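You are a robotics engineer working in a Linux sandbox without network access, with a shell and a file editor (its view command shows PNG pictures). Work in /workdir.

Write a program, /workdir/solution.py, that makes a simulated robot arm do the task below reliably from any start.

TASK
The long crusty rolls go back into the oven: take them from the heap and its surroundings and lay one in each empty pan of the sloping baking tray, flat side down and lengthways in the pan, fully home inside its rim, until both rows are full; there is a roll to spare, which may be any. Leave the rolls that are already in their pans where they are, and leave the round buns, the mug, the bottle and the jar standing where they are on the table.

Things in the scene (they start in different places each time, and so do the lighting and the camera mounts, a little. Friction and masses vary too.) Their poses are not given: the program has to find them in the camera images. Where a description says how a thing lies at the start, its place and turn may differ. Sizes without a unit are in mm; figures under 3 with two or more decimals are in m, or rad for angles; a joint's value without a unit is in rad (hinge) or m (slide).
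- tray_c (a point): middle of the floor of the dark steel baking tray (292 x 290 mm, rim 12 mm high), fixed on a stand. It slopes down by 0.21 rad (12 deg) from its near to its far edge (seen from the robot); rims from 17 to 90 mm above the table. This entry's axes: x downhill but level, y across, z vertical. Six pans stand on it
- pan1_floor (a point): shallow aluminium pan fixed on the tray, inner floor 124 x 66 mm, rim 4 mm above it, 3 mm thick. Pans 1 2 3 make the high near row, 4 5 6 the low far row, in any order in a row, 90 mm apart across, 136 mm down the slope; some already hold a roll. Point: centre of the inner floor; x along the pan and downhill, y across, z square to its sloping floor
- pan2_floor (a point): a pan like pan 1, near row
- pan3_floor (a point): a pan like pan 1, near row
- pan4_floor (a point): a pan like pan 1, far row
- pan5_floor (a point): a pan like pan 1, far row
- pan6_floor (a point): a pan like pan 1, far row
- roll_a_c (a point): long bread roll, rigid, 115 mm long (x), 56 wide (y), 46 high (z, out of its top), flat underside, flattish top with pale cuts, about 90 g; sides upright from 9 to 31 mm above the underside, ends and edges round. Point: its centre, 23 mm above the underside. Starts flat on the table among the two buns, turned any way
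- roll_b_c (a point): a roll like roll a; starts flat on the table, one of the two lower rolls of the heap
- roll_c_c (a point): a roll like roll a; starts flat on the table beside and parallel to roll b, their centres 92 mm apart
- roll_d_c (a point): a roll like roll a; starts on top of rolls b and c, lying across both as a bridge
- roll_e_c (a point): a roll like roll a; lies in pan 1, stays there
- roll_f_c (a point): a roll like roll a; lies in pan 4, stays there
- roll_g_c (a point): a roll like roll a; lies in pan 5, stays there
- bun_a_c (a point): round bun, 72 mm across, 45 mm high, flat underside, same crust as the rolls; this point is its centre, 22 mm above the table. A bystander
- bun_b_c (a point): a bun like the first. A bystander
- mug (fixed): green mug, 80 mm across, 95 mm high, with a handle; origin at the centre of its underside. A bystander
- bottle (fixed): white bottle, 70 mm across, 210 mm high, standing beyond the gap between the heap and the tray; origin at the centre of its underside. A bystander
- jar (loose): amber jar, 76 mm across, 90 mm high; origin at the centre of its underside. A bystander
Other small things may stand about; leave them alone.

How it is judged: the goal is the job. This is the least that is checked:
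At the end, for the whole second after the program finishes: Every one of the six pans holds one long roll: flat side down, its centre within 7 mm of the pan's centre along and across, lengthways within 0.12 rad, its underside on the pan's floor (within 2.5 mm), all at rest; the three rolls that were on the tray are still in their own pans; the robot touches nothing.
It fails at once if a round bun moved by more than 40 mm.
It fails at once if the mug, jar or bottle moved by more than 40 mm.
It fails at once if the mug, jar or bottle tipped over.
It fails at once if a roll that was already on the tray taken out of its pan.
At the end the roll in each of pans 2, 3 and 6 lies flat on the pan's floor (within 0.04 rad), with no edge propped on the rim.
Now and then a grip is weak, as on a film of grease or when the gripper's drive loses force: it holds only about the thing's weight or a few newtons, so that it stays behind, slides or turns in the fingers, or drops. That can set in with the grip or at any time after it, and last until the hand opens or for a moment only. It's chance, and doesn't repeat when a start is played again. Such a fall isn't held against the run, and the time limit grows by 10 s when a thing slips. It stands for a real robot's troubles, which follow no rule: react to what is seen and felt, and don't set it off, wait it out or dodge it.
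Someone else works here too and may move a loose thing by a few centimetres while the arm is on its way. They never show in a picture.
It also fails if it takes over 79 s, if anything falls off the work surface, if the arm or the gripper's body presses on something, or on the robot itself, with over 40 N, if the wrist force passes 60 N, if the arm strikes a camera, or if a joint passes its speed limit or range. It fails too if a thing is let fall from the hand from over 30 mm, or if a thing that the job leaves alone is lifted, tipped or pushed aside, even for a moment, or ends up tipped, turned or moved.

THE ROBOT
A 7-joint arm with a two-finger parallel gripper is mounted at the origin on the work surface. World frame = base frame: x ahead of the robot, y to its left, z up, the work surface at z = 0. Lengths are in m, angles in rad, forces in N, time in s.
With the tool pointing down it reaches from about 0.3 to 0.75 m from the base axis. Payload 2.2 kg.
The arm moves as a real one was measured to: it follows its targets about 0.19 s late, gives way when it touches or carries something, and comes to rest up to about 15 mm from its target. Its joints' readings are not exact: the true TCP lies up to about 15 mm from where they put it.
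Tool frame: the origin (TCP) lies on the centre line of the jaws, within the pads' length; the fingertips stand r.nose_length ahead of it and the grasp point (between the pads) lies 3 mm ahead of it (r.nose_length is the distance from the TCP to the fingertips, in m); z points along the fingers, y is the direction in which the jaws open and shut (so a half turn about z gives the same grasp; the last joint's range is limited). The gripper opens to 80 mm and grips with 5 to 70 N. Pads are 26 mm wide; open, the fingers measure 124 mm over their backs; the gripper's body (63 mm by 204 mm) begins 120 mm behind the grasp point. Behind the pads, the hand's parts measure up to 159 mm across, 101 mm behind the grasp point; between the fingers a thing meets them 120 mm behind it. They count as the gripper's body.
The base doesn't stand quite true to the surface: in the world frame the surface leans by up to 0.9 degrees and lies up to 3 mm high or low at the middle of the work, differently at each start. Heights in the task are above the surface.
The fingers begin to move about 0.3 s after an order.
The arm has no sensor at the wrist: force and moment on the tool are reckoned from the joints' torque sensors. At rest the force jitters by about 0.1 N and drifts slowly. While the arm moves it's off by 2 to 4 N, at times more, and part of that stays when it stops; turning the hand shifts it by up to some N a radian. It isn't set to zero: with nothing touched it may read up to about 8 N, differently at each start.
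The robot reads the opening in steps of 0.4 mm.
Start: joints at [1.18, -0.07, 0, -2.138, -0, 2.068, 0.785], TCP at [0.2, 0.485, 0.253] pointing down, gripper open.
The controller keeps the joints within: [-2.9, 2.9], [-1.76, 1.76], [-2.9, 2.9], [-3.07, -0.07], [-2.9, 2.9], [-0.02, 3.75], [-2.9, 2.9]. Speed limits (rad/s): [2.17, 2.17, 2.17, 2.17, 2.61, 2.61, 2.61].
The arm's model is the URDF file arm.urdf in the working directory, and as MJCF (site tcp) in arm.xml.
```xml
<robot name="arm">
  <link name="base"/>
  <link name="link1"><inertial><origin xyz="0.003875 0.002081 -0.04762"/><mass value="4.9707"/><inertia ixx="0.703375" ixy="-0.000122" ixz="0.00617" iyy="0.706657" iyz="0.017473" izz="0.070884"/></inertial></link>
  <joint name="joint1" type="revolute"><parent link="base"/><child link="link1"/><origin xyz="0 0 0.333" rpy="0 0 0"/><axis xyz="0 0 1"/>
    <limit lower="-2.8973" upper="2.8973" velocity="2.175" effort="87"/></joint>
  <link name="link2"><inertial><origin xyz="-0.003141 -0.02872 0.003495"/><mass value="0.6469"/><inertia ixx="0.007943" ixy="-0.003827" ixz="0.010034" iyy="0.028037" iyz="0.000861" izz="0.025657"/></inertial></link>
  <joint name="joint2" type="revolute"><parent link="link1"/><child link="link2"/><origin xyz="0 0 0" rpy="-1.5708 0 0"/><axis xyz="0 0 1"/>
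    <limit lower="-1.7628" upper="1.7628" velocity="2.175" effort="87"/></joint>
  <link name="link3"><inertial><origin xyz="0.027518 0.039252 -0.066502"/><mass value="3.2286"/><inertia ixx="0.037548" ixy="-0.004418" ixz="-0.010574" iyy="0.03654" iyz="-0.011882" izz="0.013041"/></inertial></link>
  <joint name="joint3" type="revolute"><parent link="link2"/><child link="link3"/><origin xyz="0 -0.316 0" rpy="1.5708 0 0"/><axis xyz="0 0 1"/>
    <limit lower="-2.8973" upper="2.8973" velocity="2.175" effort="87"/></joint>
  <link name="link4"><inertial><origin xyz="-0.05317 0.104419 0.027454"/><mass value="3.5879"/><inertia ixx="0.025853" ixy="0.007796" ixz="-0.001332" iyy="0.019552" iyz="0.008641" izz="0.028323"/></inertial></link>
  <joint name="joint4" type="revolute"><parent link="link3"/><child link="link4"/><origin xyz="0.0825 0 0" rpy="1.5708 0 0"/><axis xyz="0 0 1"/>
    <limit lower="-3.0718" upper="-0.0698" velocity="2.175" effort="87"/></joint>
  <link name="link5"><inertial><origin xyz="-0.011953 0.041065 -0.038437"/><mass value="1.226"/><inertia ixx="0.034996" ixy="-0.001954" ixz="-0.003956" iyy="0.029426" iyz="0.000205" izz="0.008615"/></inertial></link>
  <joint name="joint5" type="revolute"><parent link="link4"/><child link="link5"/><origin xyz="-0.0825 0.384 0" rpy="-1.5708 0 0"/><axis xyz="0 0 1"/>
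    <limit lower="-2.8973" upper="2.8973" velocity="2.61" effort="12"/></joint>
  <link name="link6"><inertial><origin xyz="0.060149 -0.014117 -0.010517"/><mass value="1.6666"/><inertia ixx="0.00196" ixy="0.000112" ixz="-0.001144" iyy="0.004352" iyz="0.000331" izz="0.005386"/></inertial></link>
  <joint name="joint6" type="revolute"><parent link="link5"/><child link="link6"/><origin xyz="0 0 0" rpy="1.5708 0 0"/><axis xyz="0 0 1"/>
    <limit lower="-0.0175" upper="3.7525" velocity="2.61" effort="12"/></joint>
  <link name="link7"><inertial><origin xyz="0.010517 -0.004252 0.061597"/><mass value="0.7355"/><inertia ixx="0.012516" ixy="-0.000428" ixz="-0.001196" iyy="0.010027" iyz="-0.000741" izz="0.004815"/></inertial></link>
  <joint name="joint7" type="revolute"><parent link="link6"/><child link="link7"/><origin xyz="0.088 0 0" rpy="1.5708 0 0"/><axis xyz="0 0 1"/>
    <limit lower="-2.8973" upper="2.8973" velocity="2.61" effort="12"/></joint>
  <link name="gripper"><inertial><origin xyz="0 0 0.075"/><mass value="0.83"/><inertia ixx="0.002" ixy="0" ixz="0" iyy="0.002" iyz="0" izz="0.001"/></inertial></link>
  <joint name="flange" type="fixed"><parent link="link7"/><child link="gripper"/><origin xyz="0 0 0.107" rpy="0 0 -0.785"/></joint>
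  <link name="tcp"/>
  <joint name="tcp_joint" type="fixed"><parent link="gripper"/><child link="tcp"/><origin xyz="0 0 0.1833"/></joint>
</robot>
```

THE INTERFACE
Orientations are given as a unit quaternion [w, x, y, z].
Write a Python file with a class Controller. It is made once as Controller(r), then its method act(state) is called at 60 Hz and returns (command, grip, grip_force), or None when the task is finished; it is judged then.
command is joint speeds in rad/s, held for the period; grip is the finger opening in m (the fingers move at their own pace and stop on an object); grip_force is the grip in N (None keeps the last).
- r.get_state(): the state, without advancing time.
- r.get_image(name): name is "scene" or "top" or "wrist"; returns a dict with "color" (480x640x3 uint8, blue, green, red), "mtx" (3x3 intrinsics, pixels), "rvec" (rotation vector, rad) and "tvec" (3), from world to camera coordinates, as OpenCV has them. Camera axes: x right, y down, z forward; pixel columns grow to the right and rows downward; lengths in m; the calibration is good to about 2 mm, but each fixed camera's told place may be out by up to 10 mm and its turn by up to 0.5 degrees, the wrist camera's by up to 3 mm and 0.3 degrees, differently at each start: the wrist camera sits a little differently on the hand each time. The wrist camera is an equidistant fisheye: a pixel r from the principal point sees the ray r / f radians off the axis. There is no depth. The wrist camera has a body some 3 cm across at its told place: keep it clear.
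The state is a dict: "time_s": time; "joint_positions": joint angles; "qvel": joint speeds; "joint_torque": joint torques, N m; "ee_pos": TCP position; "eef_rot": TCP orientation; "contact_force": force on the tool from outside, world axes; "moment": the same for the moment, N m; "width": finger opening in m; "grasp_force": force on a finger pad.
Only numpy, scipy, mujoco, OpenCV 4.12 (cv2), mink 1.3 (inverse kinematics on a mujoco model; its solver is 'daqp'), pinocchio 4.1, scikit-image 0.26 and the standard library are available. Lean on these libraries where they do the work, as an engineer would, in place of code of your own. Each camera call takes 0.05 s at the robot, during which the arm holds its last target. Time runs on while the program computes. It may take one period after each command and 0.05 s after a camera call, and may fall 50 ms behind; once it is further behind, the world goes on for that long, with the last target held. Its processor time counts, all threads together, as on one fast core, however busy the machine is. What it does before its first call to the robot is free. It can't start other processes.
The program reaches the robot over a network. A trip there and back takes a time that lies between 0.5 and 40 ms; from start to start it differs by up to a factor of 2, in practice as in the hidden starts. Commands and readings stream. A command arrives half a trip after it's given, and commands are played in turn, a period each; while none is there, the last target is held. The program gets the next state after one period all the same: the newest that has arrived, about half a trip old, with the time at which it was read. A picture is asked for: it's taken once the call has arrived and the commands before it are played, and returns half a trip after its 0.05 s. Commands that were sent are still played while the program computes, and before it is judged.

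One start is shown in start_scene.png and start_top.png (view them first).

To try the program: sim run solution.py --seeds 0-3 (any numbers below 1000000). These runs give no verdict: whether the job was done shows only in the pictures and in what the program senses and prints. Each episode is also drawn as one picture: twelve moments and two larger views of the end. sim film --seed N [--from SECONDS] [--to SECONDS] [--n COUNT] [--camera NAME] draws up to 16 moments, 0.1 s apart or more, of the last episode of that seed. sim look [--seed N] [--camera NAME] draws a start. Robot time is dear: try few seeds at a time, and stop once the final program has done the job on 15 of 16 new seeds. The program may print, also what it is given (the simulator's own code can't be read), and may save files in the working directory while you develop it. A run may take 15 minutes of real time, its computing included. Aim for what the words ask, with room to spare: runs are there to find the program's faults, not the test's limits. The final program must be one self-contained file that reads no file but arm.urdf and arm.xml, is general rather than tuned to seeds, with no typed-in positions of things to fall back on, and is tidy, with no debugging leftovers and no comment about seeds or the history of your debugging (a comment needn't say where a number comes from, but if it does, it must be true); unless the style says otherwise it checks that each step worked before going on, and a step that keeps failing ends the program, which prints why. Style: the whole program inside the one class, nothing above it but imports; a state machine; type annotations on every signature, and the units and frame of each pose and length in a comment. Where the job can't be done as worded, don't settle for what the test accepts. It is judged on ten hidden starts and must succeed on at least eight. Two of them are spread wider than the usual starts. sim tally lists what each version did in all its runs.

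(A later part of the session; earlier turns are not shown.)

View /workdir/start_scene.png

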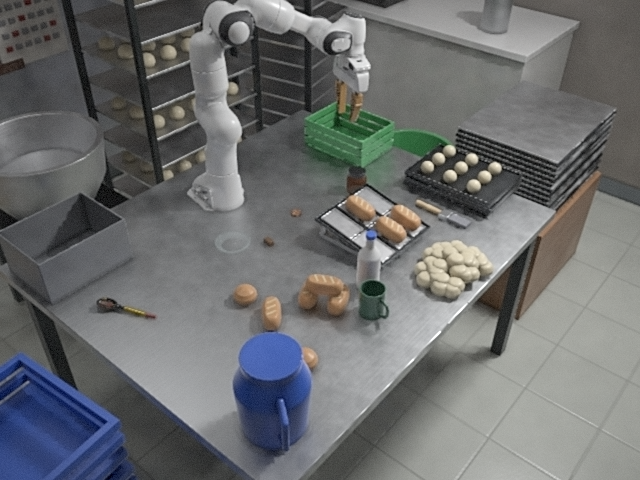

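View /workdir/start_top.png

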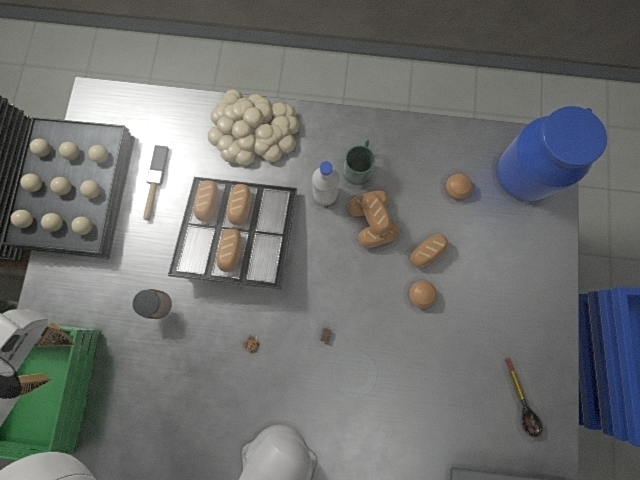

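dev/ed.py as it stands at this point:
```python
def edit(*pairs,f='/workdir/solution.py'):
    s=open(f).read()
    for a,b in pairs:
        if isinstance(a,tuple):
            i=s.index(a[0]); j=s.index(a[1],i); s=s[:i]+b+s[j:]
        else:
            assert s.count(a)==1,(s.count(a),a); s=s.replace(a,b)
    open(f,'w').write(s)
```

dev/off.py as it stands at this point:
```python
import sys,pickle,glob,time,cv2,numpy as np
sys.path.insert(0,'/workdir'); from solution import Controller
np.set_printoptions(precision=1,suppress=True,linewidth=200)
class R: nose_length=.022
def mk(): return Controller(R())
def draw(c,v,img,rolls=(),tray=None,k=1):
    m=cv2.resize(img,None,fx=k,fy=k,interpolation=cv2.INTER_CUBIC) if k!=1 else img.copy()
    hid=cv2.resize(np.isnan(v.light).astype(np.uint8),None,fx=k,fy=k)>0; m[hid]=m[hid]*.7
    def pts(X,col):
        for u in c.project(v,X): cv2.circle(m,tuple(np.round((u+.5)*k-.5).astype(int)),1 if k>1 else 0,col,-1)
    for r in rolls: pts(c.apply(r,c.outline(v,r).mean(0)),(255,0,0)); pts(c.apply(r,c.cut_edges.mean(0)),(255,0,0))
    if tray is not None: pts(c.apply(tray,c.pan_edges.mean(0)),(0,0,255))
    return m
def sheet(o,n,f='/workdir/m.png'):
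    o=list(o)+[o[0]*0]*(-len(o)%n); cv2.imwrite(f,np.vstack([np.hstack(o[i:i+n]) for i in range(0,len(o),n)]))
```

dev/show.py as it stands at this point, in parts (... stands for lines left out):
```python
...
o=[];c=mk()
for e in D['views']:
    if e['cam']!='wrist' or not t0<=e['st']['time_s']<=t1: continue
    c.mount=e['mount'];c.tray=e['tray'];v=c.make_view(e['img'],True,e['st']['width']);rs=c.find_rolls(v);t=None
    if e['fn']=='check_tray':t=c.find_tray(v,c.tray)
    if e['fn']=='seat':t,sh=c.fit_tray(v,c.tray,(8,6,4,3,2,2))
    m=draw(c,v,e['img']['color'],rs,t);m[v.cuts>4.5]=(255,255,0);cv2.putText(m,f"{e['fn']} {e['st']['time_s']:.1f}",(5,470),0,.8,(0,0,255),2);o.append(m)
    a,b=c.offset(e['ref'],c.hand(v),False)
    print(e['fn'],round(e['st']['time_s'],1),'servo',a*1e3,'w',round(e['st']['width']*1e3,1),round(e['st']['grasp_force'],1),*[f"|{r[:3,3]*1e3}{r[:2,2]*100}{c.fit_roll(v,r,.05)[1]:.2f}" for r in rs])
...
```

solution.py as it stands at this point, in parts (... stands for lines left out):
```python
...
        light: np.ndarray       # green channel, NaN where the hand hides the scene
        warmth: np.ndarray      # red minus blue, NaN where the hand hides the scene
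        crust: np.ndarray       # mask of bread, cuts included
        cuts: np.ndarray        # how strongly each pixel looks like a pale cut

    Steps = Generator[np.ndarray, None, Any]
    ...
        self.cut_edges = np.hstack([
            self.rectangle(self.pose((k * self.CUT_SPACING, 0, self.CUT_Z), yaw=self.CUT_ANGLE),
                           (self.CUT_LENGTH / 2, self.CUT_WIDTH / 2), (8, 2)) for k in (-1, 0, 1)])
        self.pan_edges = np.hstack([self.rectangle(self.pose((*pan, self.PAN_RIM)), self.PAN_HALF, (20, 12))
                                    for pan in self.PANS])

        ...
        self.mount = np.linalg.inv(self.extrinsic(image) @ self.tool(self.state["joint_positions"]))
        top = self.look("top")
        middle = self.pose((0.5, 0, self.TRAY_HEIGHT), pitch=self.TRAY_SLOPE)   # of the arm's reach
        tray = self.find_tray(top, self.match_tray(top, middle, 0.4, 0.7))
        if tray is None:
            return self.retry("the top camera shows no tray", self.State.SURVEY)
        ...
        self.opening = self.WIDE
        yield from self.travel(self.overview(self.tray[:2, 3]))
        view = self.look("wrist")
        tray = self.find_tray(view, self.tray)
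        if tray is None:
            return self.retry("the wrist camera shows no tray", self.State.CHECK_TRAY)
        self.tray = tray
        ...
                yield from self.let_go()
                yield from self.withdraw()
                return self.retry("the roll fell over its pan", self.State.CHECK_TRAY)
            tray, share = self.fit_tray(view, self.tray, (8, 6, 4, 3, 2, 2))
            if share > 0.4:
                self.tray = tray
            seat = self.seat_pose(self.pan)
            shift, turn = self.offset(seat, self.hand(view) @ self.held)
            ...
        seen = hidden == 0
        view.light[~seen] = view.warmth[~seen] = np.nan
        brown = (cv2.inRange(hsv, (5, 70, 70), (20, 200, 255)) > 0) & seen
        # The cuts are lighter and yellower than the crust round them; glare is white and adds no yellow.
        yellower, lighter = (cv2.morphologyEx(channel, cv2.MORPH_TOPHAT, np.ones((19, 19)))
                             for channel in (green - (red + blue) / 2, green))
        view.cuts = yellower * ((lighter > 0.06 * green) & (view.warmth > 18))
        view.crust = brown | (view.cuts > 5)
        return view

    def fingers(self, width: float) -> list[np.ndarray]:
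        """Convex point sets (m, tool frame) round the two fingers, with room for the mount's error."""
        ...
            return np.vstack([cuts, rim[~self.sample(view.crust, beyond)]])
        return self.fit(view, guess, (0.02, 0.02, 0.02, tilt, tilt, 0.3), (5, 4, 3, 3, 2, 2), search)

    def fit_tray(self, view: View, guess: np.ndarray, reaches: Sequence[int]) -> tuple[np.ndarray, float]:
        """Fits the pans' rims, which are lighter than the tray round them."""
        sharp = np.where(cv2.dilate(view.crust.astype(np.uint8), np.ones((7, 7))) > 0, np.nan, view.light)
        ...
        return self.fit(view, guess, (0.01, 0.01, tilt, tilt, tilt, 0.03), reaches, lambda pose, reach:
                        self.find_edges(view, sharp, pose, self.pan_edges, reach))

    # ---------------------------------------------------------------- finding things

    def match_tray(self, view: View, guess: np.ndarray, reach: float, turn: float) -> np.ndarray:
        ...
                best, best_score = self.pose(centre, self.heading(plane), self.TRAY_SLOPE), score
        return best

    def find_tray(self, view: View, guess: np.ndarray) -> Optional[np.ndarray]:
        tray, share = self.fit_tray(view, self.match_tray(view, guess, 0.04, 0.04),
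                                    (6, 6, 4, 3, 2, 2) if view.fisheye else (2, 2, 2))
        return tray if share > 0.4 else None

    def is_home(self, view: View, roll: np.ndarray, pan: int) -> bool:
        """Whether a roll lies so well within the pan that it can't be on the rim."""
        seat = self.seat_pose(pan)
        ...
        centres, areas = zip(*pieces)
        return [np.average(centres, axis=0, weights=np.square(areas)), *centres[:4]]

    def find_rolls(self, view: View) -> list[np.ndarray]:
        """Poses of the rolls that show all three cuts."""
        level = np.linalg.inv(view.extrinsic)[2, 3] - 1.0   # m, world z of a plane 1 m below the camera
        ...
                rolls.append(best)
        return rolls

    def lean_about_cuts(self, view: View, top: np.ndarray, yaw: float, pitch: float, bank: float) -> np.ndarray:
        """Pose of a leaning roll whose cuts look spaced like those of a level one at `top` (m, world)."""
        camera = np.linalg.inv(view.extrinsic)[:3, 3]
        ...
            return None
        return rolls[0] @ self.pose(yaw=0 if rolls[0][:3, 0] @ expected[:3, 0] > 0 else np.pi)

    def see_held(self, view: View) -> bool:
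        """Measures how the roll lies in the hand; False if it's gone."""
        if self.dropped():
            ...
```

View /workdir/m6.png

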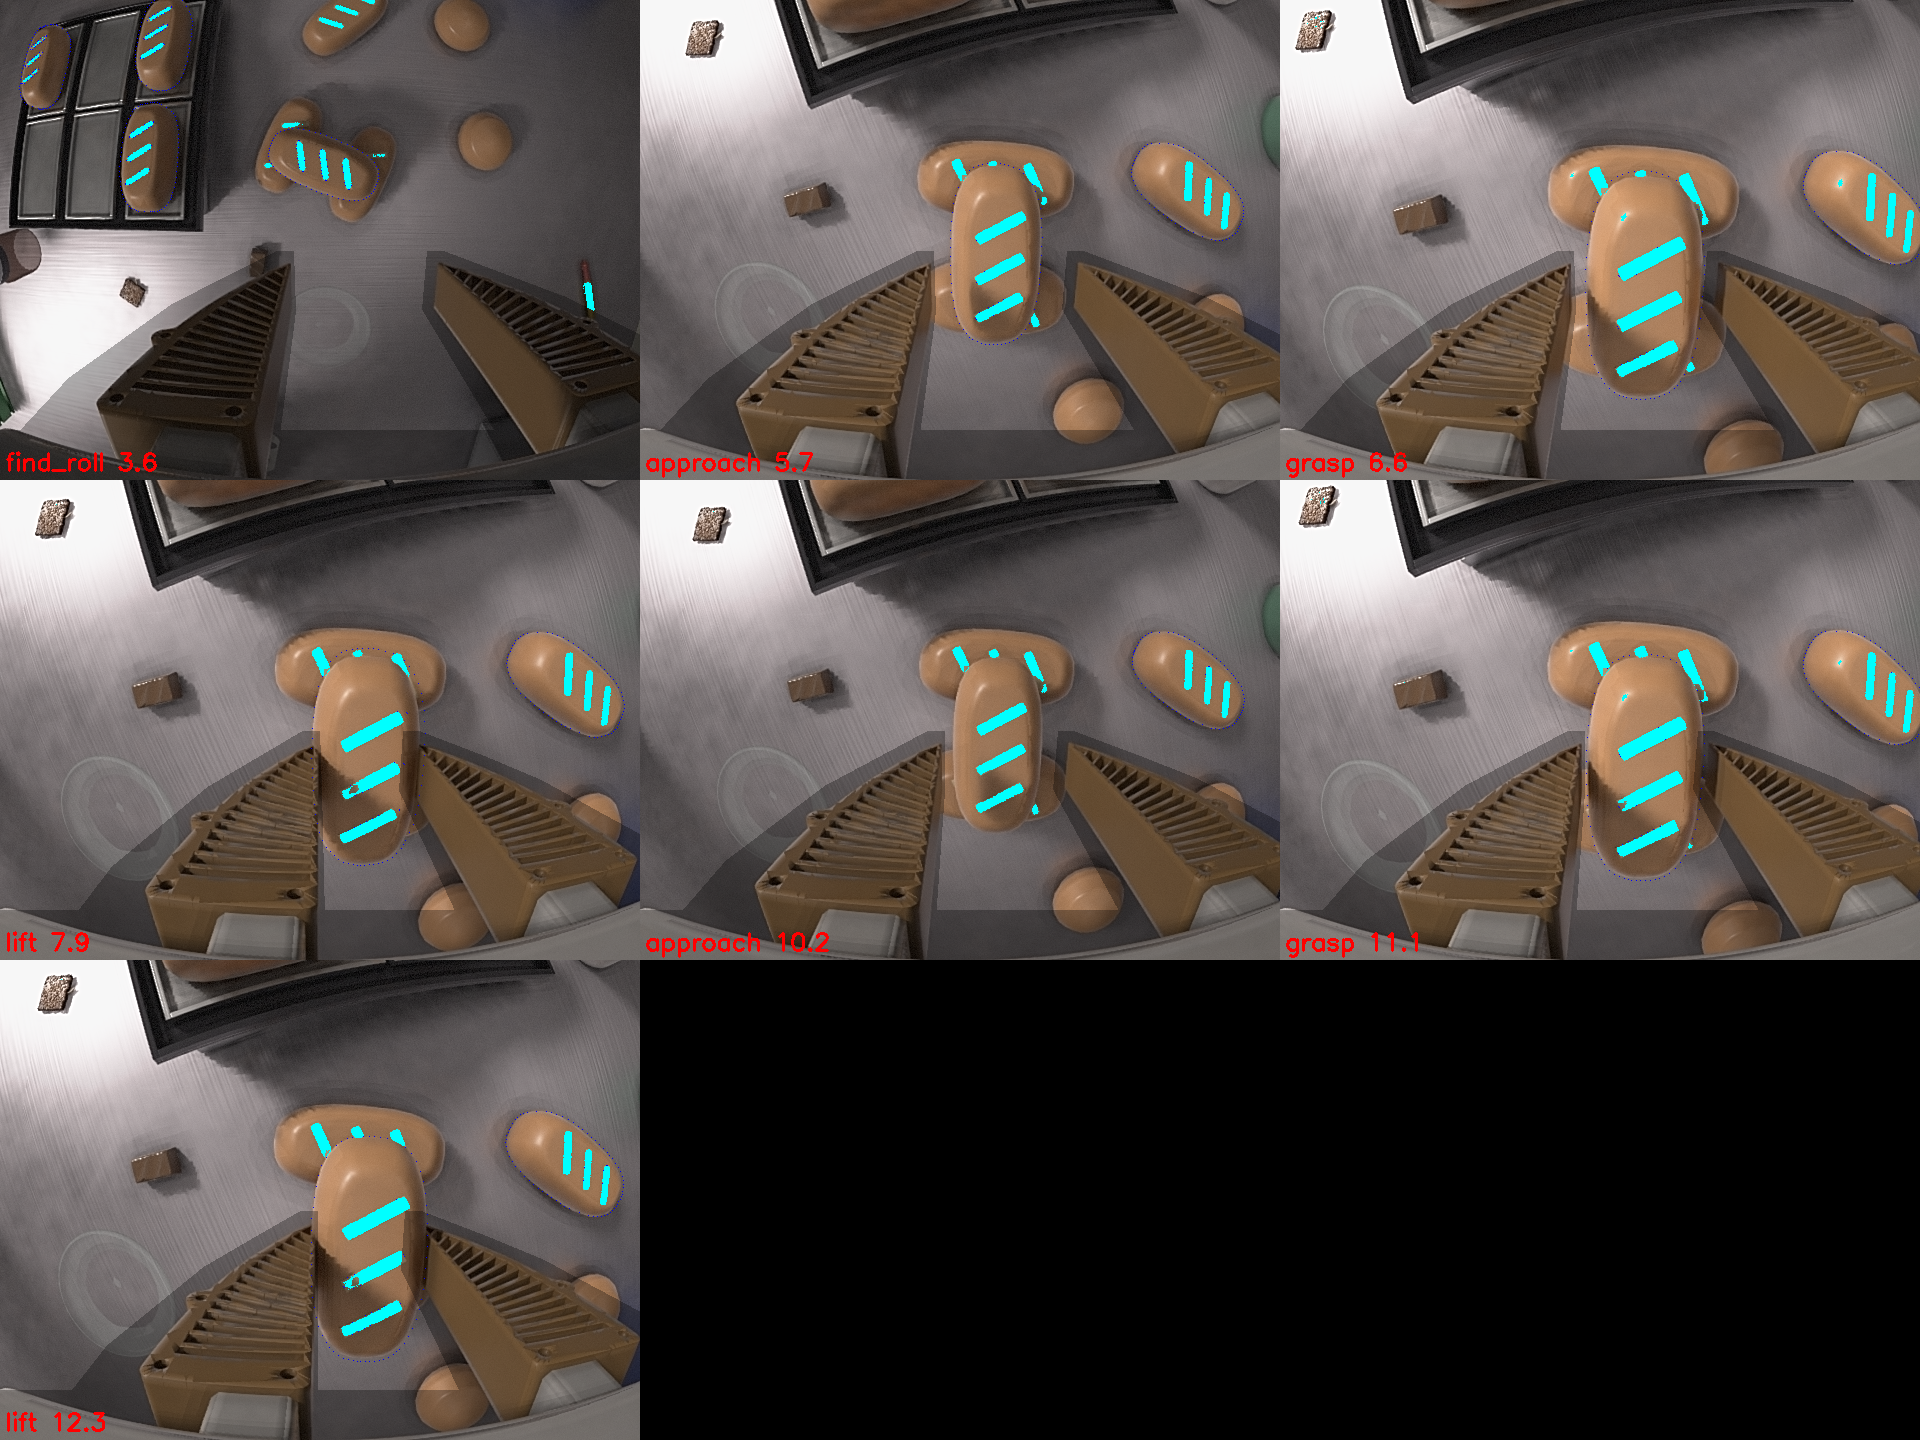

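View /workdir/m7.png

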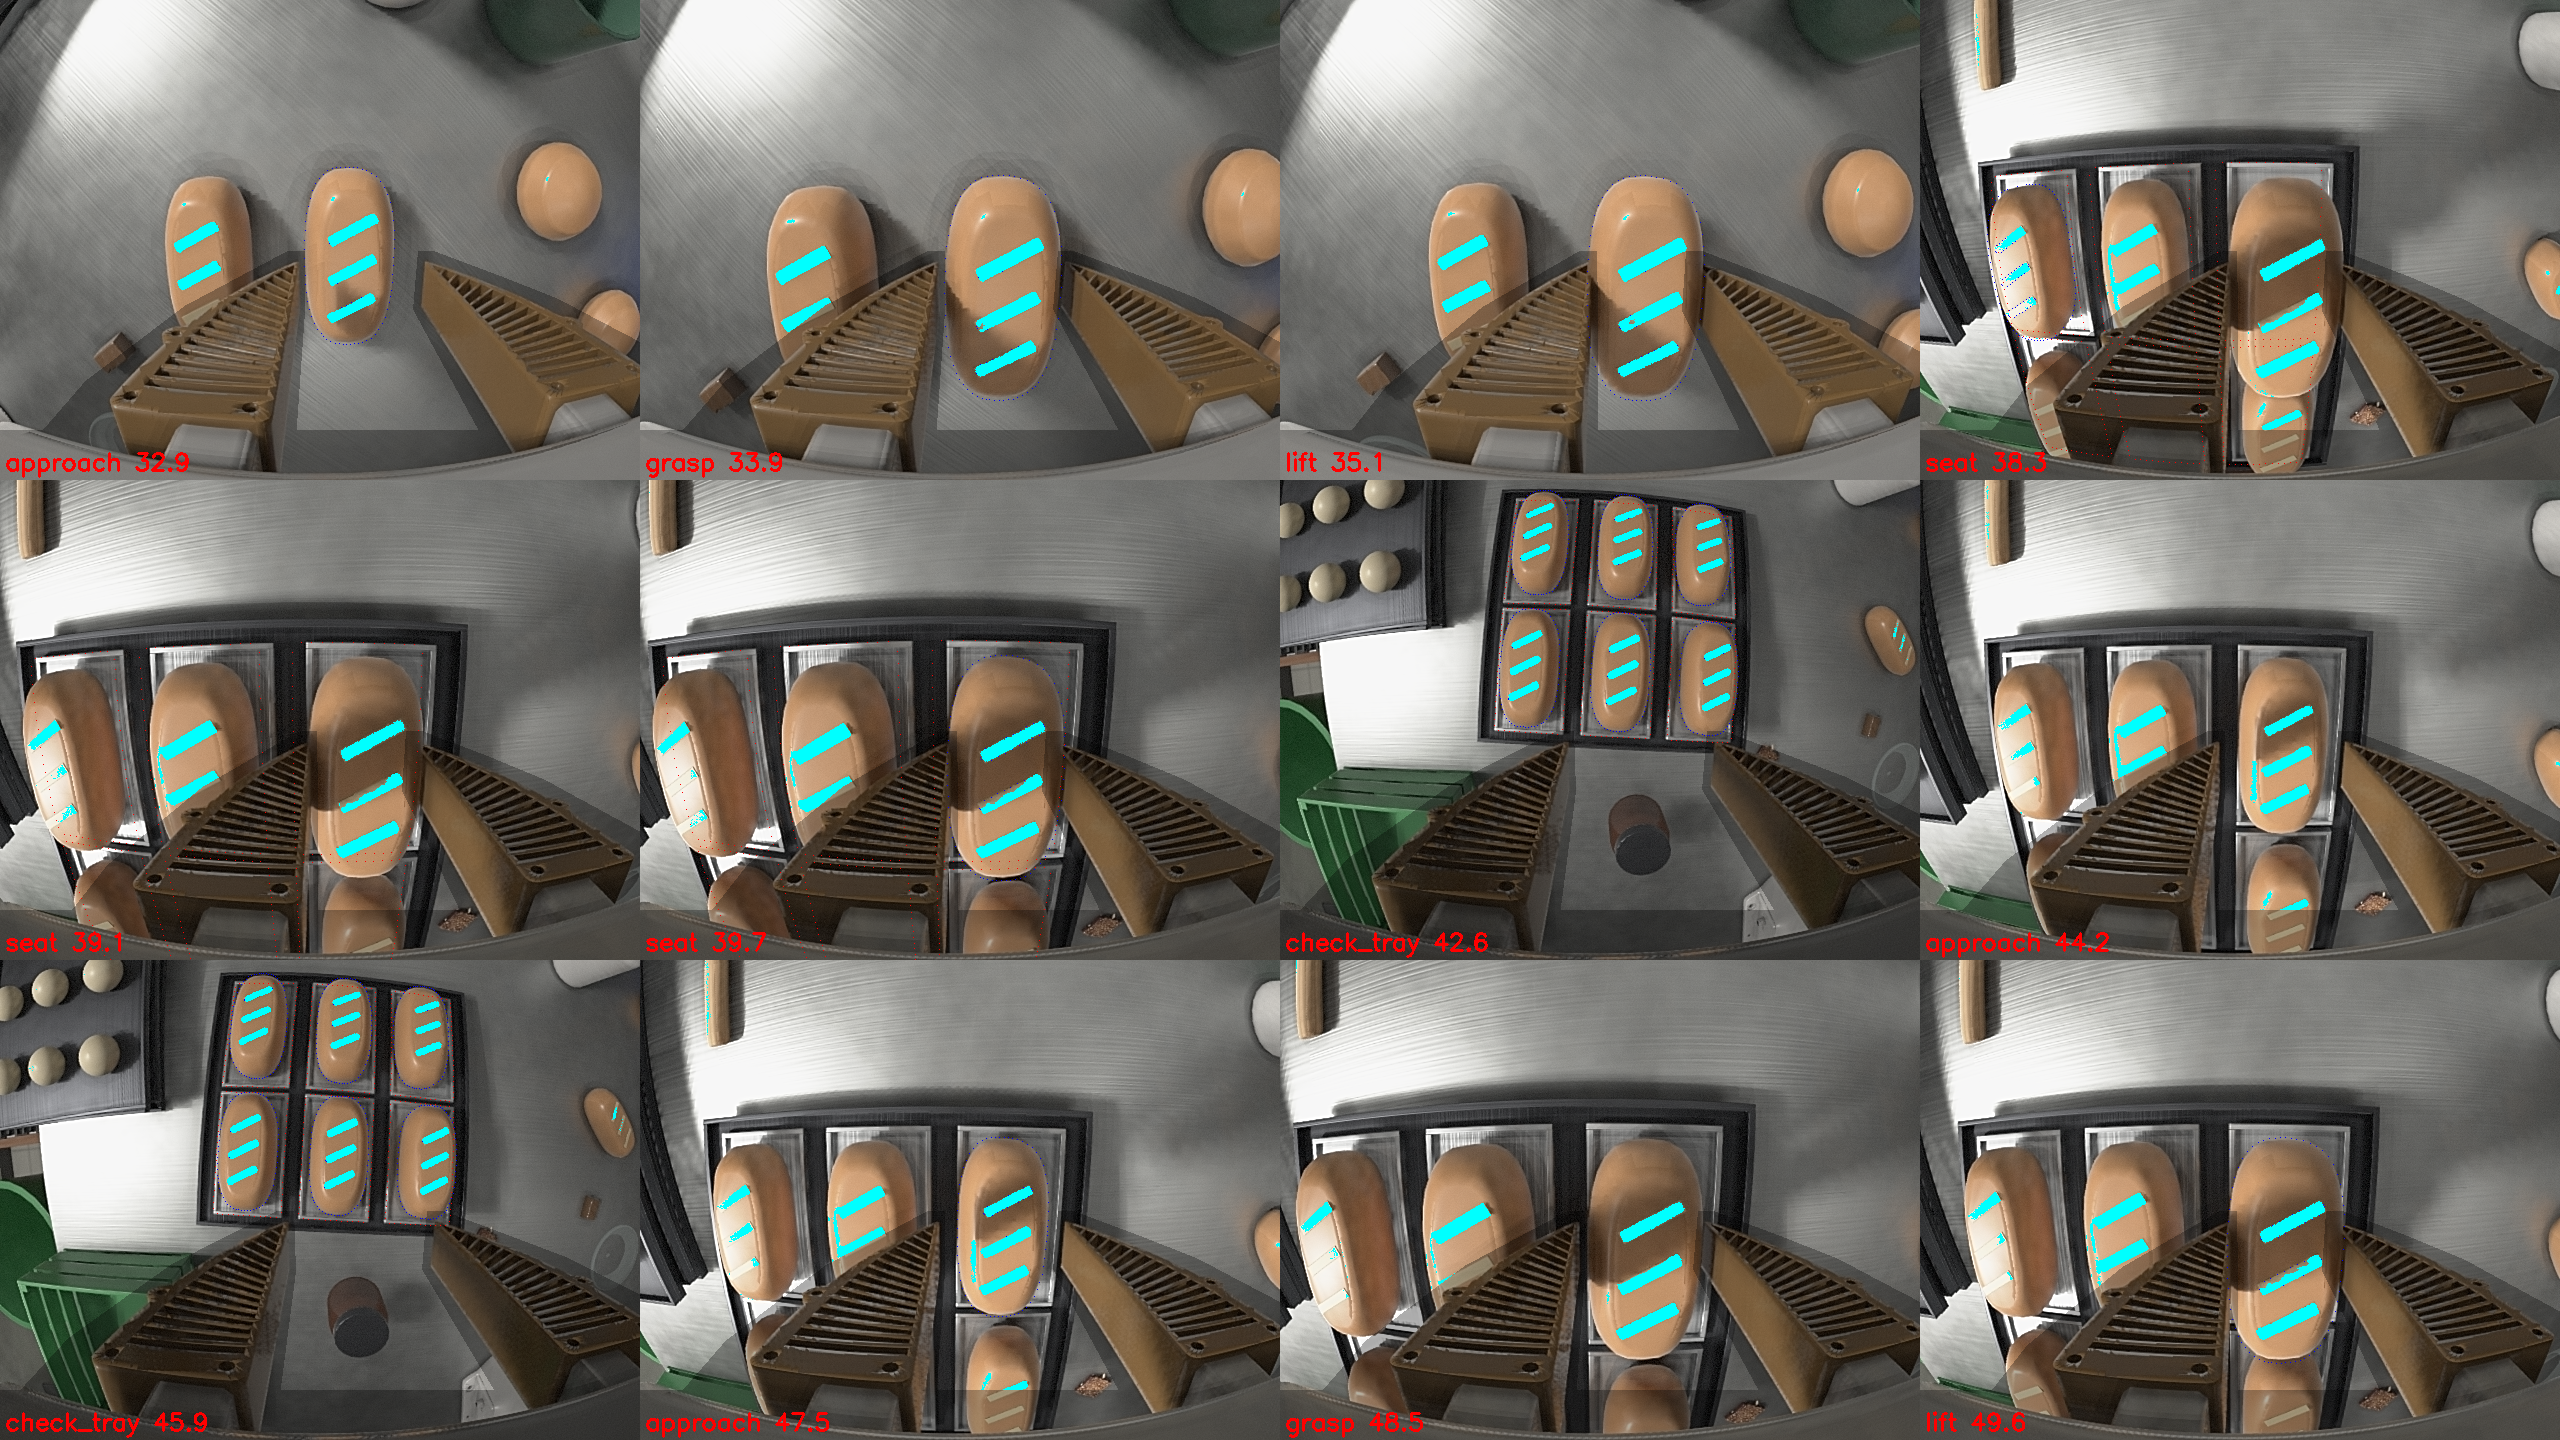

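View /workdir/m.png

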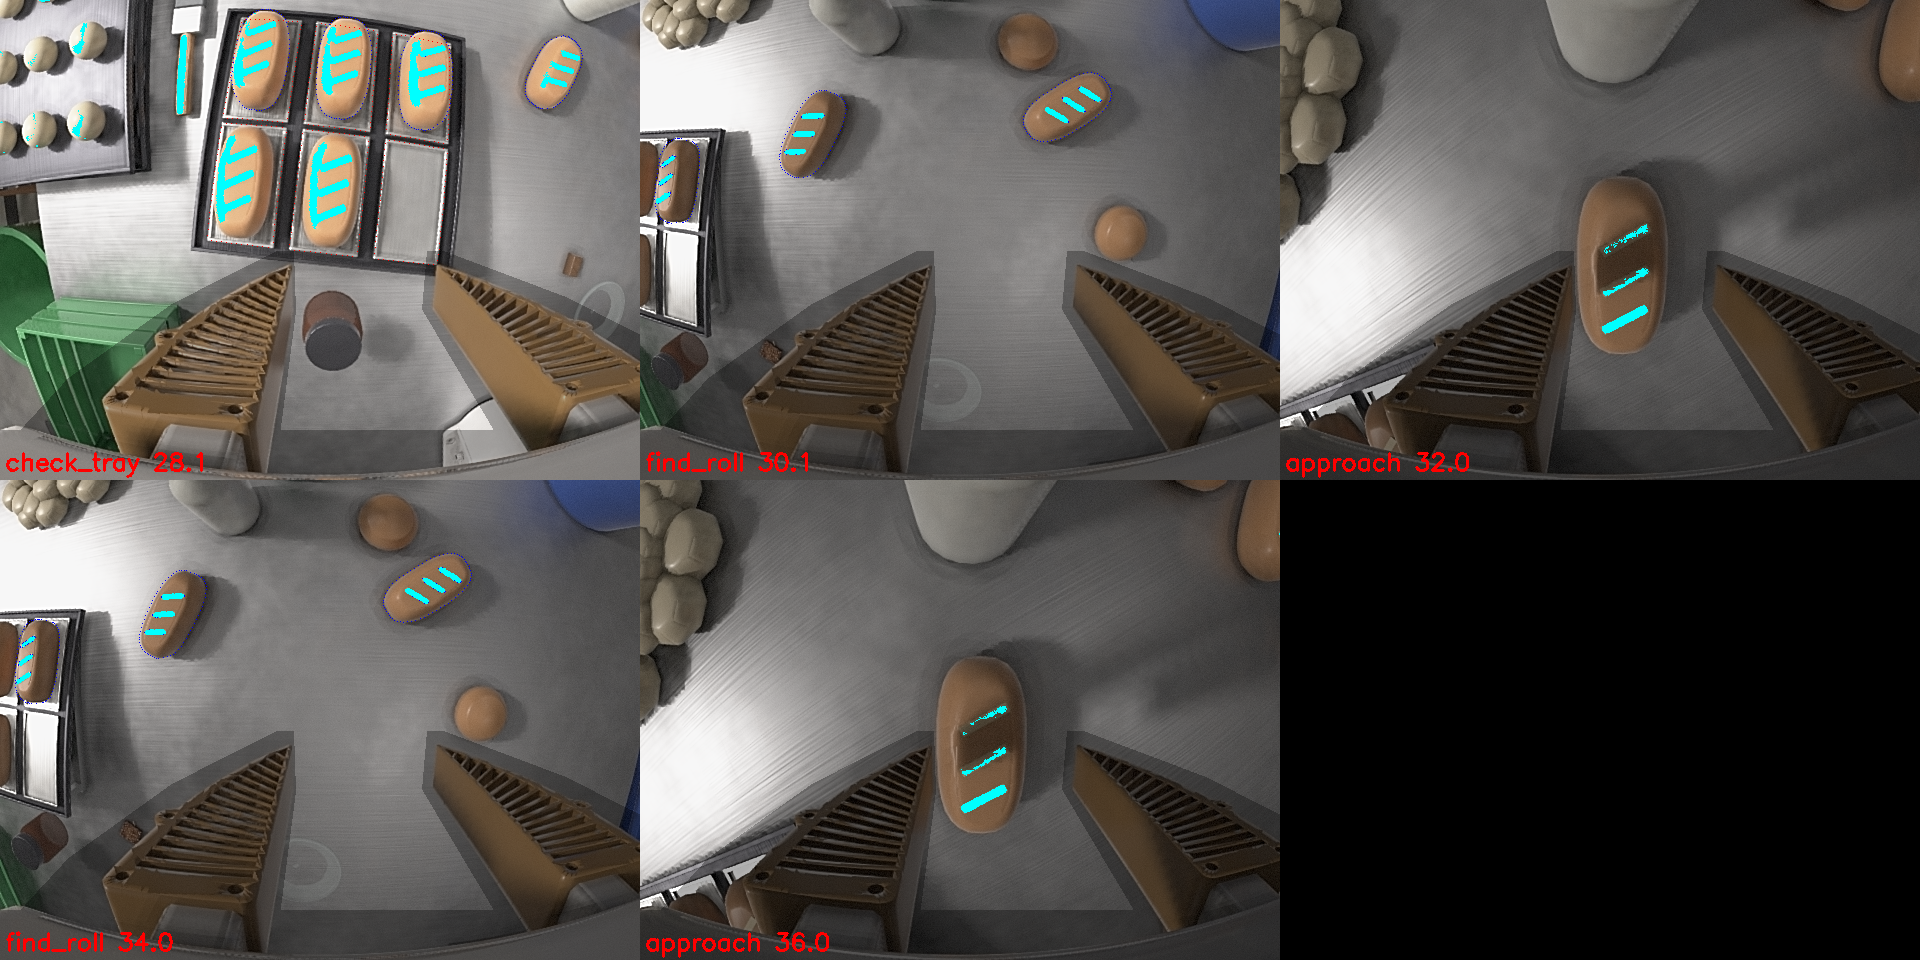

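```bash
cd /workdir/dev; python - <<'E'
from ed import edit
edit(
(("        # The cuts are lighter and yellower","        return view\n"),'''        # The cuts are yellower than the crust round them. Glare is white and adds no yellow; shade dims it.
        yellower = cv2.morphologyEx(green - (red + blue) / 2, cv2.MORPH_TOPHAT, np.ones((19, 19)))
        view.cuts = np.clip(yellower / (2 + 0.045 * green), 0, 1) * (view.warmth > 0.12 * red)
        view.crust = brown | ((view.cuts > 0.5) & (cv2.dilate(brown.astype(np.uint8), np.ones((15, 15))) > 0))
'''),
("how strongly each pixel looks like a pale cut","how much each pixel looks like a pale cut, 0 to 1"),
(("    def find_rolls(","    def lean_about_cuts"),'''    def match_cuts(self, view: View, planes: list[np.ndarray], half: Sequence[float]) -> list[np.ndarray]:
        """Rough poses of roll tops, best first, by matching the three cuts on each of some planes
        (poses), within `half` (m) of its origin along its x and y."""
        rows, columns = (round(size / self.CELL) for size in half)
        grid = np.moveaxis(np.mgrid[-rows:rows + 1, -columns:columns + 1, 0:1], 0, -1)[:, :, 0] * self.CELL
        soft = cv2.GaussianBlur(view.cuts, (0, 0), 0.8)
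        peaks = []
        for plane in planes:
            pixels = self.project(view, self.apply(plane, grid)).astype(np.float32)
            flat = cv2.remap(soft, pixels, None, cv2.INTER_LINEAR)
            scores = np.array([cv2.filter2D(flat, -1, template, borderType=cv2.BORDER_CONSTANT)
                               for template in self.cut_templates])
            best = scores.max(axis=0)
            for row, column in np.argwhere((best > 0.3) & (best == cv2.dilate(best, np.ones((7, 7))))):
                yaw = scores[:, row, column].argmax() * np.pi / len(scores)
                peaks.append((best[row, column], pixels[row, column], plane @ self.pose(grid[row, column], yaw)))
        tops, taken = [], []
        for _, pixel, top in sorted(peaks, key=lambda peak: -peak[0]):
            spacing = np.linalg.norm(self.project(view, self.apply(top, np.array([self.CUT_SPACING, 0, 0]))) - pixel)
            if all(np.linalg.norm(pixel - other) > 1.3 * spacing for other in taken):
                taken.append(pixel)
                tops.append(top)
        return tops

    def roll_under(self, view: View, top: np.ndarray) -> Optional[np.ndarray]:
        """Pose of the roll whose top was matched at a rough pose, if the picture bears it out."""
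        best, best_share = None, 0.7
        for pitch, bank in ((0, 0), (0.25, 0), (-0.25, 0), (0, 0.35), (0, -0.35), (0.55, 0), (-0.55, 0)):
            roll, share = self.fit_roll(view, self.lean_about_cuts(view, top, pitch, bank), 0.1)
            if share > best_share + (0 if best is None else 0.05):
                best, best_share = roll, share
            if best_share > 0.85:
                break
        return best

    def find_rolls(self, view: View) -> list[np.ndarray]:
        """Poses of the rolls that show their cuts in an overview."""
        below = self.hand(view)[:2, 3] + (self.LOOK_SETBACK, 0)
        planes = [self.pose((*below, height)) for height in (0.05, 0.09, 0.125, 0.16)]
        rolls = [self.roll_under(view, top) for top in self.match_cuts(view, planes, (0.23, 0.36))[:12]]
        return [roll for roll in rolls if roll is not None]

'''),
(("    def lean_about_cuts","    def see_held"),'''    def lean_about_cuts(self, view: View, top: np.ndarray, pitch: float, bank: float) -> np.ndarray:
        """Pose of a roll, leaning by pitch and bank (rad), whose cuts look spaced as on the pose `top`."""
        camera = np.linalg.inv(view.extrinsic)[:3, 3]
        leaning = top @ self.from_vectors((0, 0, 0), (bank, pitch, 0))
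        ends = np.array([[-1.0, 0, 0], [1.0, 0, 0]]) * self.CUT_SPACING
        spans = [np.linalg.norm(np.subtract(*self.project(view, self.apply(pose, ends)))) for pose in (leaning, top)]
        leaning[:3, 3] = camera + (top[:3, 3] - camera) * spans[0] / spans[1]
        return leaning @ self.pose((0, 0, -self.CUT_Z))

    def find_again(self, view: View, expected: np.ndarray) -> Optional[np.ndarray]:
        """Pose of the roll that lies within a few cm of an expected one, its x the same way round."""
        if not self.upright:
            return expected
        near, share = self.fit_roll(view, expected, 0.05)
        if share > 0.8:
            return near
        planes = [expected @ self.pose((0, 0, self.CUT_Z + rise)) for rise in (0, -0.015, 0.015, -0.035)]
        for top in self.match_cuts(view, planes, (0.09, 0.09))[:3]:
            roll = self.roll_under(view, top)
            if roll is not None and np.linalg.norm((roll - expected)[:3, 3]) < 0.05:
                return roll @ self.pose(yaw=0 if roll[:3, 0] @ expected[:3, 0] > 0 else np.pi)
        return near if share > 0.65 else None

'''),
("        self.pan_edges = np","        self.cut_templates = [self.cut_template(yaw) for yaw in np.linspace(0, np.pi, 28, endpoint=False)]\n        self.pan_edges = np"),
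("    FRINGE = ","    CELL = 0.0025               # m per cell of the pictures in which the cuts are matched\n    FRINGE = "),
("    def match_cuts(",'''    def cut_template(self, yaw: float) -> np.ndarray:
        """Filter for a roll's top at a yaw (rad): the mean on its cuts less the mean between them."""
        grid = np.moveaxis(np.mgrid[-77:78, -77:78, 0:1], 0, -1)[:, :, 0] * self.CELL / 5   # m
        points = self.apply(self.pose(yaw=-yaw), grid)
        cuts = np.zeros(grid.shape[:2], bool)
        for k in (-1, 0, 1):
            local = self.apply(np.linalg.inv(self.pose((k * self.CUT_SPACING, 0, 0), self.CUT_ANGLE)), points)
            cuts |= np.all(np.abs(local[..., :2]) < (self.CUT_LENGTH / 2, self.CUT_WIDTH / 2), axis=-1)
        crust = np.all(np.abs(points[..., :2]) < (0.036, 0.015), axis=-1) & ~cuts
        return 25 * cv2.resize((cuts / cuts.sum() - crust / crust.sum()).astype(np.float32), (31, 31),
                               interpolation=cv2.INTER_AREA)

    def match_cuts('''),
(("    def fit_tray(","    # ---------------------------------------------------------------- finding"),'''    def fit_tray(self, view: View, guess: np.ndarray) -> Optional[np.ndarray]:
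        """Tray pose from the pans' rims, which are lighter than the tray round them. The fit starts from
        several places near the guess, as it can catch on the inner side of a rim."""
        metal = np.where(cv2.dilate(view.crust.astype(np.uint8), np.ones((7, 7))) > 0, np.nan, view.light)
        loose = 0.015 if view.fisheye else 0.001    # m and rad; from afar, height and slope can't be measured

        def search(pose: np.ndarray, reach: int) -> np.ndarray:
            return self.find_edges(view, metal, pose, self.pan_edges, reach)
        starts = [guess @ self.pose(shift) for shift in np.r_[np.zeros((1, 3)), np.eye(3), -np.eye(3)]
                  * (0.005, 0.005, 0.012 if view.fisheye else 0)]
        tray, share = max((self.fit(view, start, (0.01, 0.01, loose, loose, loose, 0.03),
                                    (6, 5, 4, 3, 2, 2) if view.fisheye else (2, 2, 2), search) for start in starts),
                          key=lambda result: result[1])
        self.share = share
        return tray if share > 0.5 else None

'''),
(("    def find_tray(","    def is_home"),""),
("tray = self.find_tray(top, self.match_tray(top, middle, 0.4, 0.7))","tray = self.fit_tray(top, self.match_tray(top, self.match_tray(top, middle, 0.4, 0.7), 0.04, 0.04))"),
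("        tray = self.find_tray(view, self.tray)\n","""        tray = None if self.given is None else self.fit_tray(view, self.tray)
        if tray is None:
            tray = self.fit_tray(view, self.match_tray(view, self.tray, 0.04, 0.04))
"""),
('''            tray, share = self.fit_tray(view, self.tray, (8, 6, 4, 3, 2, 2))
            if share > 0.4:
''','''            tray = self.fit_tray(view, self.tray)
            if tray is not None:
'''),
)
edit(("t,sh=s.fit_tray(v,s.tray,(8,6,4,3,2,2));","t=s.fit_tray(v,s.tray); t=s.tray if t is None else t;"),f='wrap.txt')
edit(("t=c.find_tray(v,c.tray)","t=c.fit_tray(v,c.tray if e['given'] else c.match_tray(v,c.tray,.04,.04))"),("t,sh=c.fit_tray(v,c.tray,(8,6,4,3,2,2))","t=c.fit_tray(v,c.tray)"),("v.cuts>4.5","v.cuts>.6"),
("rs=c.find_rolls(v);","rs=c.find_rolls(v) if e['fn'] in('check_tray','find_roll') else [r for r in [c.find_again(v,e['roll'] if e['fn'] in('approach','grasp') else c.hand(v)@e['held'])] if r is not None];"),f='show.py')
E
cat > reg.py <<'E'
from off import *
from multiprocessing import Pool
def one(f):
    D=pickle.load(open(f,'rb'));c=mk();out=[f[-12:]];rg=np.random.default_rng(0);tr=None;bad=[]
    for e in D['views']:
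        if e['cam']!='wrist':continue
        c.mount=e['mount'];v=c.make_view(e['img'],True,e['st']['width']);fn=e['fn'];t0=time.process_time()
        if fn=='check_tray':
            t=None if tr is None else c.fit_tray(v,tr)
            if t is None:t=c.fit_tray(v,c.match_tray(v,e['tray'],.04,.04))
            c.tray=tr=t;sh=c.share;rs=c.find_rolls(v);on=[r for r in rs if c.over_tray(r[:3,3])]
            out.append(f"\n T{sh:.2f} z{t[2,3]*1e3:.0f} {len(on)}/{sum(c.covered(v,p) for p in range(6))} home{sum(c.is_home(v,r,c.nearest_pan(r)) for r in on)}")
        elif fn=='find_roll':
            rs=[r for r in c.find_rolls(v) if not c.over_tray(r[:3,3])];out.append('F'+','.join(f"{r[2,3]*1e3:.0f}/{np.arccos(r[2,2])*100:.0f}" for r in rs)+f' ({time.process_time()-t0:.2f}s)')
        else:
            ex=e['roll'] if fn in('approach','grasp') else c.hand(v)@e['held'];r=c.find_again(v,ex);s=fn[0]
            if r is None:s+='NONE'
            else:
                s+=f"{c.fit_roll(v,r,.05)[1]*100:.0f}"
                for k in range(3):
                    p=c.from_vectors(rg.uniform(-1,1,3)*(.025,.02,.01),rg.uniform(-1,1,3)*(.05,.3 if fn in('seat','lift') else .05,.3));r2=c.find_again(v,r@p)
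                    if r2 is None:s+='N'
                    else:
                        a,b=c.offset(r,r2)
                        if abs(a).max()>.003 or abs(b).max()>.08:s+=f'X({abs(a).max()*1e3:.0f},{abs(b).max()*100:.0f})'
            if fn=='seat':
                t=c.fit_tray(v,tr);s+=f'/{c.share*100:.0f}'
                if t is not None:
                    tr=t
                    if r is not None:s+=f"z{c.offset(t@c.pose((*c.PANS[e['pan']],.023)),r)[0][2]*1e3:.0f}"
            out.append(s)
    return ' '.join(out)
if __name__=='__main__':
    for o in Pool(4).map(one,sorted(glob.glob('/workdir/data/run_*'))[int(sys.argv[1]) if sys.argv[1:] else 0:]):print(o)
E
cd ..; export OMP_NUM_THREADS=1; time python dev/reg.py
python - <<'E'
import pickle,glob,numpy as np
D=pickle.load(open(glob.glob('/workdir/data/run_*19645*')[0],'rb'))
print([(round(l[0]['time_s'],2),round(l[0]['width']*1e3,1),round(l[0]['grasp_force']),round(l[0]['ee_pos'][2]*1e3)) for l in D['log'] if 6.9<l[0]['time_s']<8][::2])
E
```

```text
623_8831.pkl 
 T0.99 z62 2/3 home2 F76/15,30/2 (0.35s) a95 g87 l86 s84/100z57 s85/100z10 s85/100z-0 
 T0.99 z62 4/4 home4 F29/3,28/3,32/3 (0.34s) a98 g93 l91 s84/99z56 s96/100z9 s92/99z-1 
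 T1.00 z62 5/5 home5 F31/4,30/3 (0.34s) a98 F23/2,24/3 (0.33s) a93 g84 l81 s85/100z56 s81/100z9 s83/100z-1 
 T1.00 z62 6/6 home6
07_11160.pkl 
 T0.99 z62 3/3 home3 F71/4,28/3 (0.34s) a98 g85 l80X(5,6)X(4,7) s93/97z53 s93/99z9 s90/96z-0 
 T0.99 z62 4/4 home4 F26/3,27/3,25/5 (0.32s) a92 g81 l81 s81/92z56 s83/92z10 s84/95z-1 
 T1.00 z63 5/5 home5 F26/4,24/3 (0.33s) a99 g89 l85 s98/98z58 s88/98z9 s89/100z-1 
 T1.00 z63 6/6 home6
07_11161.pkl 
 T0.99 z62 3/3 home3 F73/12 (0.33s) a95 g90 l92 s90/100z53 s93/100z12 s91/100z1 
 T0.97 z62 4/4 home4 F27/4,27/5,22/3 (0.32s) a97 g85 l83 s93/97z56 s83/100z10 s82/98z-1 
 T0.99 z61 5/5 home5 F25/4,28/3 (0.34s) a98 g82 l79 s86/97z57 s83/96z10 s87/96z0 
 T0.99 z62 6/6 home6
07_11162.pkl 
 T0.99 z61 3/3 home3 F74/2,29/4 (0.34s) a92 g86 l87 s81/95z56 s84/97z9 s86/99z-1 
 T0.99 z61 4/4 home4 F27/3,29/1,29/2 (0.33s) a95 g79 l84 s93/95z56 s86/98z14 s87/99z-1 
 T1.00 z61 5/5 home5 F31/2,28/3 (0.34s) a98 g85 l85 s83/96z56 s79/96z9 s81/96z-1 
 T1.00 z61 6/6 home6
07_11164.pkl 
 T0.98 z62 3/3 home3 F70/2,23/2 (0.33s) a99 g81 l83 s84/100z55 s86/100z8 s86/100z-1 
 T1.00 z62 4/4 home4 F24/3,24/3,24/1 (0.34s) a98X(1,8)X(1,8)X(1,8) g85 l83 s96/100z56 s93/100z9 s90/100z-1 
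 T0.99 z62 5/5 home5 F24/2,25/4 (0.34s) a98 g87 l83 s84/94z57 s84/95z10 s82/95z-1 
 T1.00 z62 6/6 home6
79_19644.pkl 
 T0.97 z62 3/3 home3 F76/16,29/3 (0.33s) a96 g83 l90X(3,4) s81/99z48 s92/99z13 s87/100z10 s87/100z-1 
 T0.97 z61 4/4 home4 F29/5,29/5,30/1 (0.34s) a97 g86 l82 s96/92z58 s89/96z9 s89/99z0 
 T0.96 z61 5/5 home5 F29/5,28/3 (0.34s) a96 g88 l85 s87/90z58 s83/91z9 s85/93z-1 
 T0.96 z61 6/6 home6
79_19645.pkl 
 T0.98 z66 3/3 home3 F78/2,30/2 (0.34s) a98 g85 l91 a96 g92 l88 s87/99z56 s87/100z9 s88/100z-0 
 T0.99 z66 4/4 home4 F32/3,34/3,31/1 (0.36s) a96 g85 l81 s83/97z57 s85/98z10 s89/97z-1 
 T0.99 z66 5/5 home5 F33/3,33/3 (0.36s) a94 g81 l81 s96/94z58 s99/100z9 s94/100z-0 
 T1.00 z66 6/6 home6
79_19646.pkl 
 T0.99 z66 3/3 home3 F78/14,26/2 (0.33s) a94 g75X(10,11) l87 s89/96z55 s81/98z9 s80/98z-1 
 T1.00 z66 4/4 home4 F29/3,25/2,25/2 (0.33s) a98 g84 l84 s84/96z58 s84/93z11 s84/93z-1 
 T1.00 z66 5/5 home5 F29/2,27/4 (0.33s) a98 g88 l87 s95/89z58 s89/87z10 s90/89z-0 
 T1.00 z66 6/6 home5 a100 
 T1.00 z66 6/6 home5 a98 g91 l96 s96/89z57 s90/89z9 s88/88z-1 s90/89z1 s90/88z-1 s92/90z1 s89/91z-1 s87/90z1 
 T0.99 z66 6/6 home5
79_19648.pkl 
 T1.00 z60 3/3 home3 F74/0,31/3 (0.33s) a94 g92 l94 s83N/100z59 s81/100z12 s80/100z-0 
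 T1.00 z60 4/4 home4 F27/4,30/2,29/3 (0.35s) a95 F27/4,30/2,30/2 (0.34s) a98 g87 l94 s80/98z56 s80/99z9 s82/99z-1 
 T1.00 z60 5/5 home5 F29/1,29/4 (0.34s) a94 g86 l86 s83/91z57 s84/91z9 s85/91z-1 
 T0.99 z61 6/6 home6
39_26159.pkl 
 T1.00 z63 3/3 home3 F28/1,74/5 (0.36s) a96 g87 l86 s86/100z53 s92/100z9 s86/100z-1 
 T1.00 z62 4/4 home4 F29/1,30/3,27/2 (0.34s) a96 g85 l84 s97/97z57 s93/100z9 s92/100z-1 
 T1.00 z62 5/5 home5 F30/0,28/0 (0.34s) a98 g85 l83 s85/94z57 s89/94z10 s89/92z-1 
 T1.00 z62 6/6 home6
40_26162.pkl 
 T1.00 z55 3/3 home3 F68/17,29/3 (0.36s) a93 g93 l95 s92/97z56 s95/97z10 s92/98z-1 
 T1.00 z55 4/4 home4 F23/5,22/5,28/3 (0.35s) a92 a95 g80 l78 s93/97z55 s92/97z10 s88/98z-0 
 T1.00 z55 5/5 home5 F29/3,19/4 (0.34s) a95 F28/3,21/5 (0.35s) a95 F28/4,20/4 (0.34s) a94 F29/3,20/4 (0.34s) a94
40_26167.pkl 
 T1.00 z63 3/3 home3 F76/4,29/3 (0.34s) a96 g80 l85 s85/100z55 s86/100z10 s87/100z-1 
 T0.99 z63 4/4 home4 F28/4,34/5,31/3 (0.35s) a96 g82 l80 s80/98z57 s79/95z11 s81/97z-1 
 T0.99 z63 5/5 home5 F28/3,33/4 (0.35s) a98 g84 l86 s96/98z58 s90/98z10 s84/98z-1 
 T0.99 z63 6/6 home6
56_27936.pkl 
 T0.99 z64 3/3 home3 F75/5,29/2 (0.33s) a91 g81 l91X(4,6) s77/99z51 s81/100z11 s82/100z-2 
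 T0.99 z63 4/4 home4 F29/3,29/2,24/3 (0.34s) a94 g85 l83 s82/95z57 s82/96z5 s86/97z-1 
 T1.00 z63 5/5 home5 F30/2,23/4 (0.33s) a96 g83 l82 s91/98z58 s91/95z8 s85/93z-2 
 T1.00 z63 6/6 home6
[(6.91, 77.9, 0, 87), (6.94, 77.9, 0, 87), (6.97, 77.9, 0, 87), (7.01, 76.9, 0, 87), (7.04, 74.8, 0, 87), (7.08, 72.0, 0, 87), (7.11, 68.8, 0, 87), (7.14, 65.6, 0, 87), (7.17, 62.1, 0, 87), (7.21, 59.0, 0, 87), (7.24, 55.8, 2, 87), (7.28, 53.7, 35, 87), (7.31, 53.7, 35, 87), (7.34, 53.7, 35, 87), (7.38, 53.7, 35, 87), (7.41, 53.7, 35, 87), (7.44, 53.7, 26, 87), (7.47, 55.1, 8, 87), (7.51, 55.8, 3, 87), (7.54, 55.8, 3, 89), (7.58, 55.8, 3, 92), (7.61, 55.5, 3, 96), (7.64, 53.7, 12, 101), (7.67, 50.5, 35, 105), (7.71, 50.5, 35, 109), (7.74, 50.5, 35, 112), (7.78, 50.5, 35, 113), (7.81, 50.5, 35, 114), (7.84, 50.5, 35, 114), (7.88, 50.5, 35, 114), (7.96, 50.5, 35, 114), (7.99, 50.5, 35, 114)]

real	0m33.904s
user	1m53.018s
sys	0m0.569s
```

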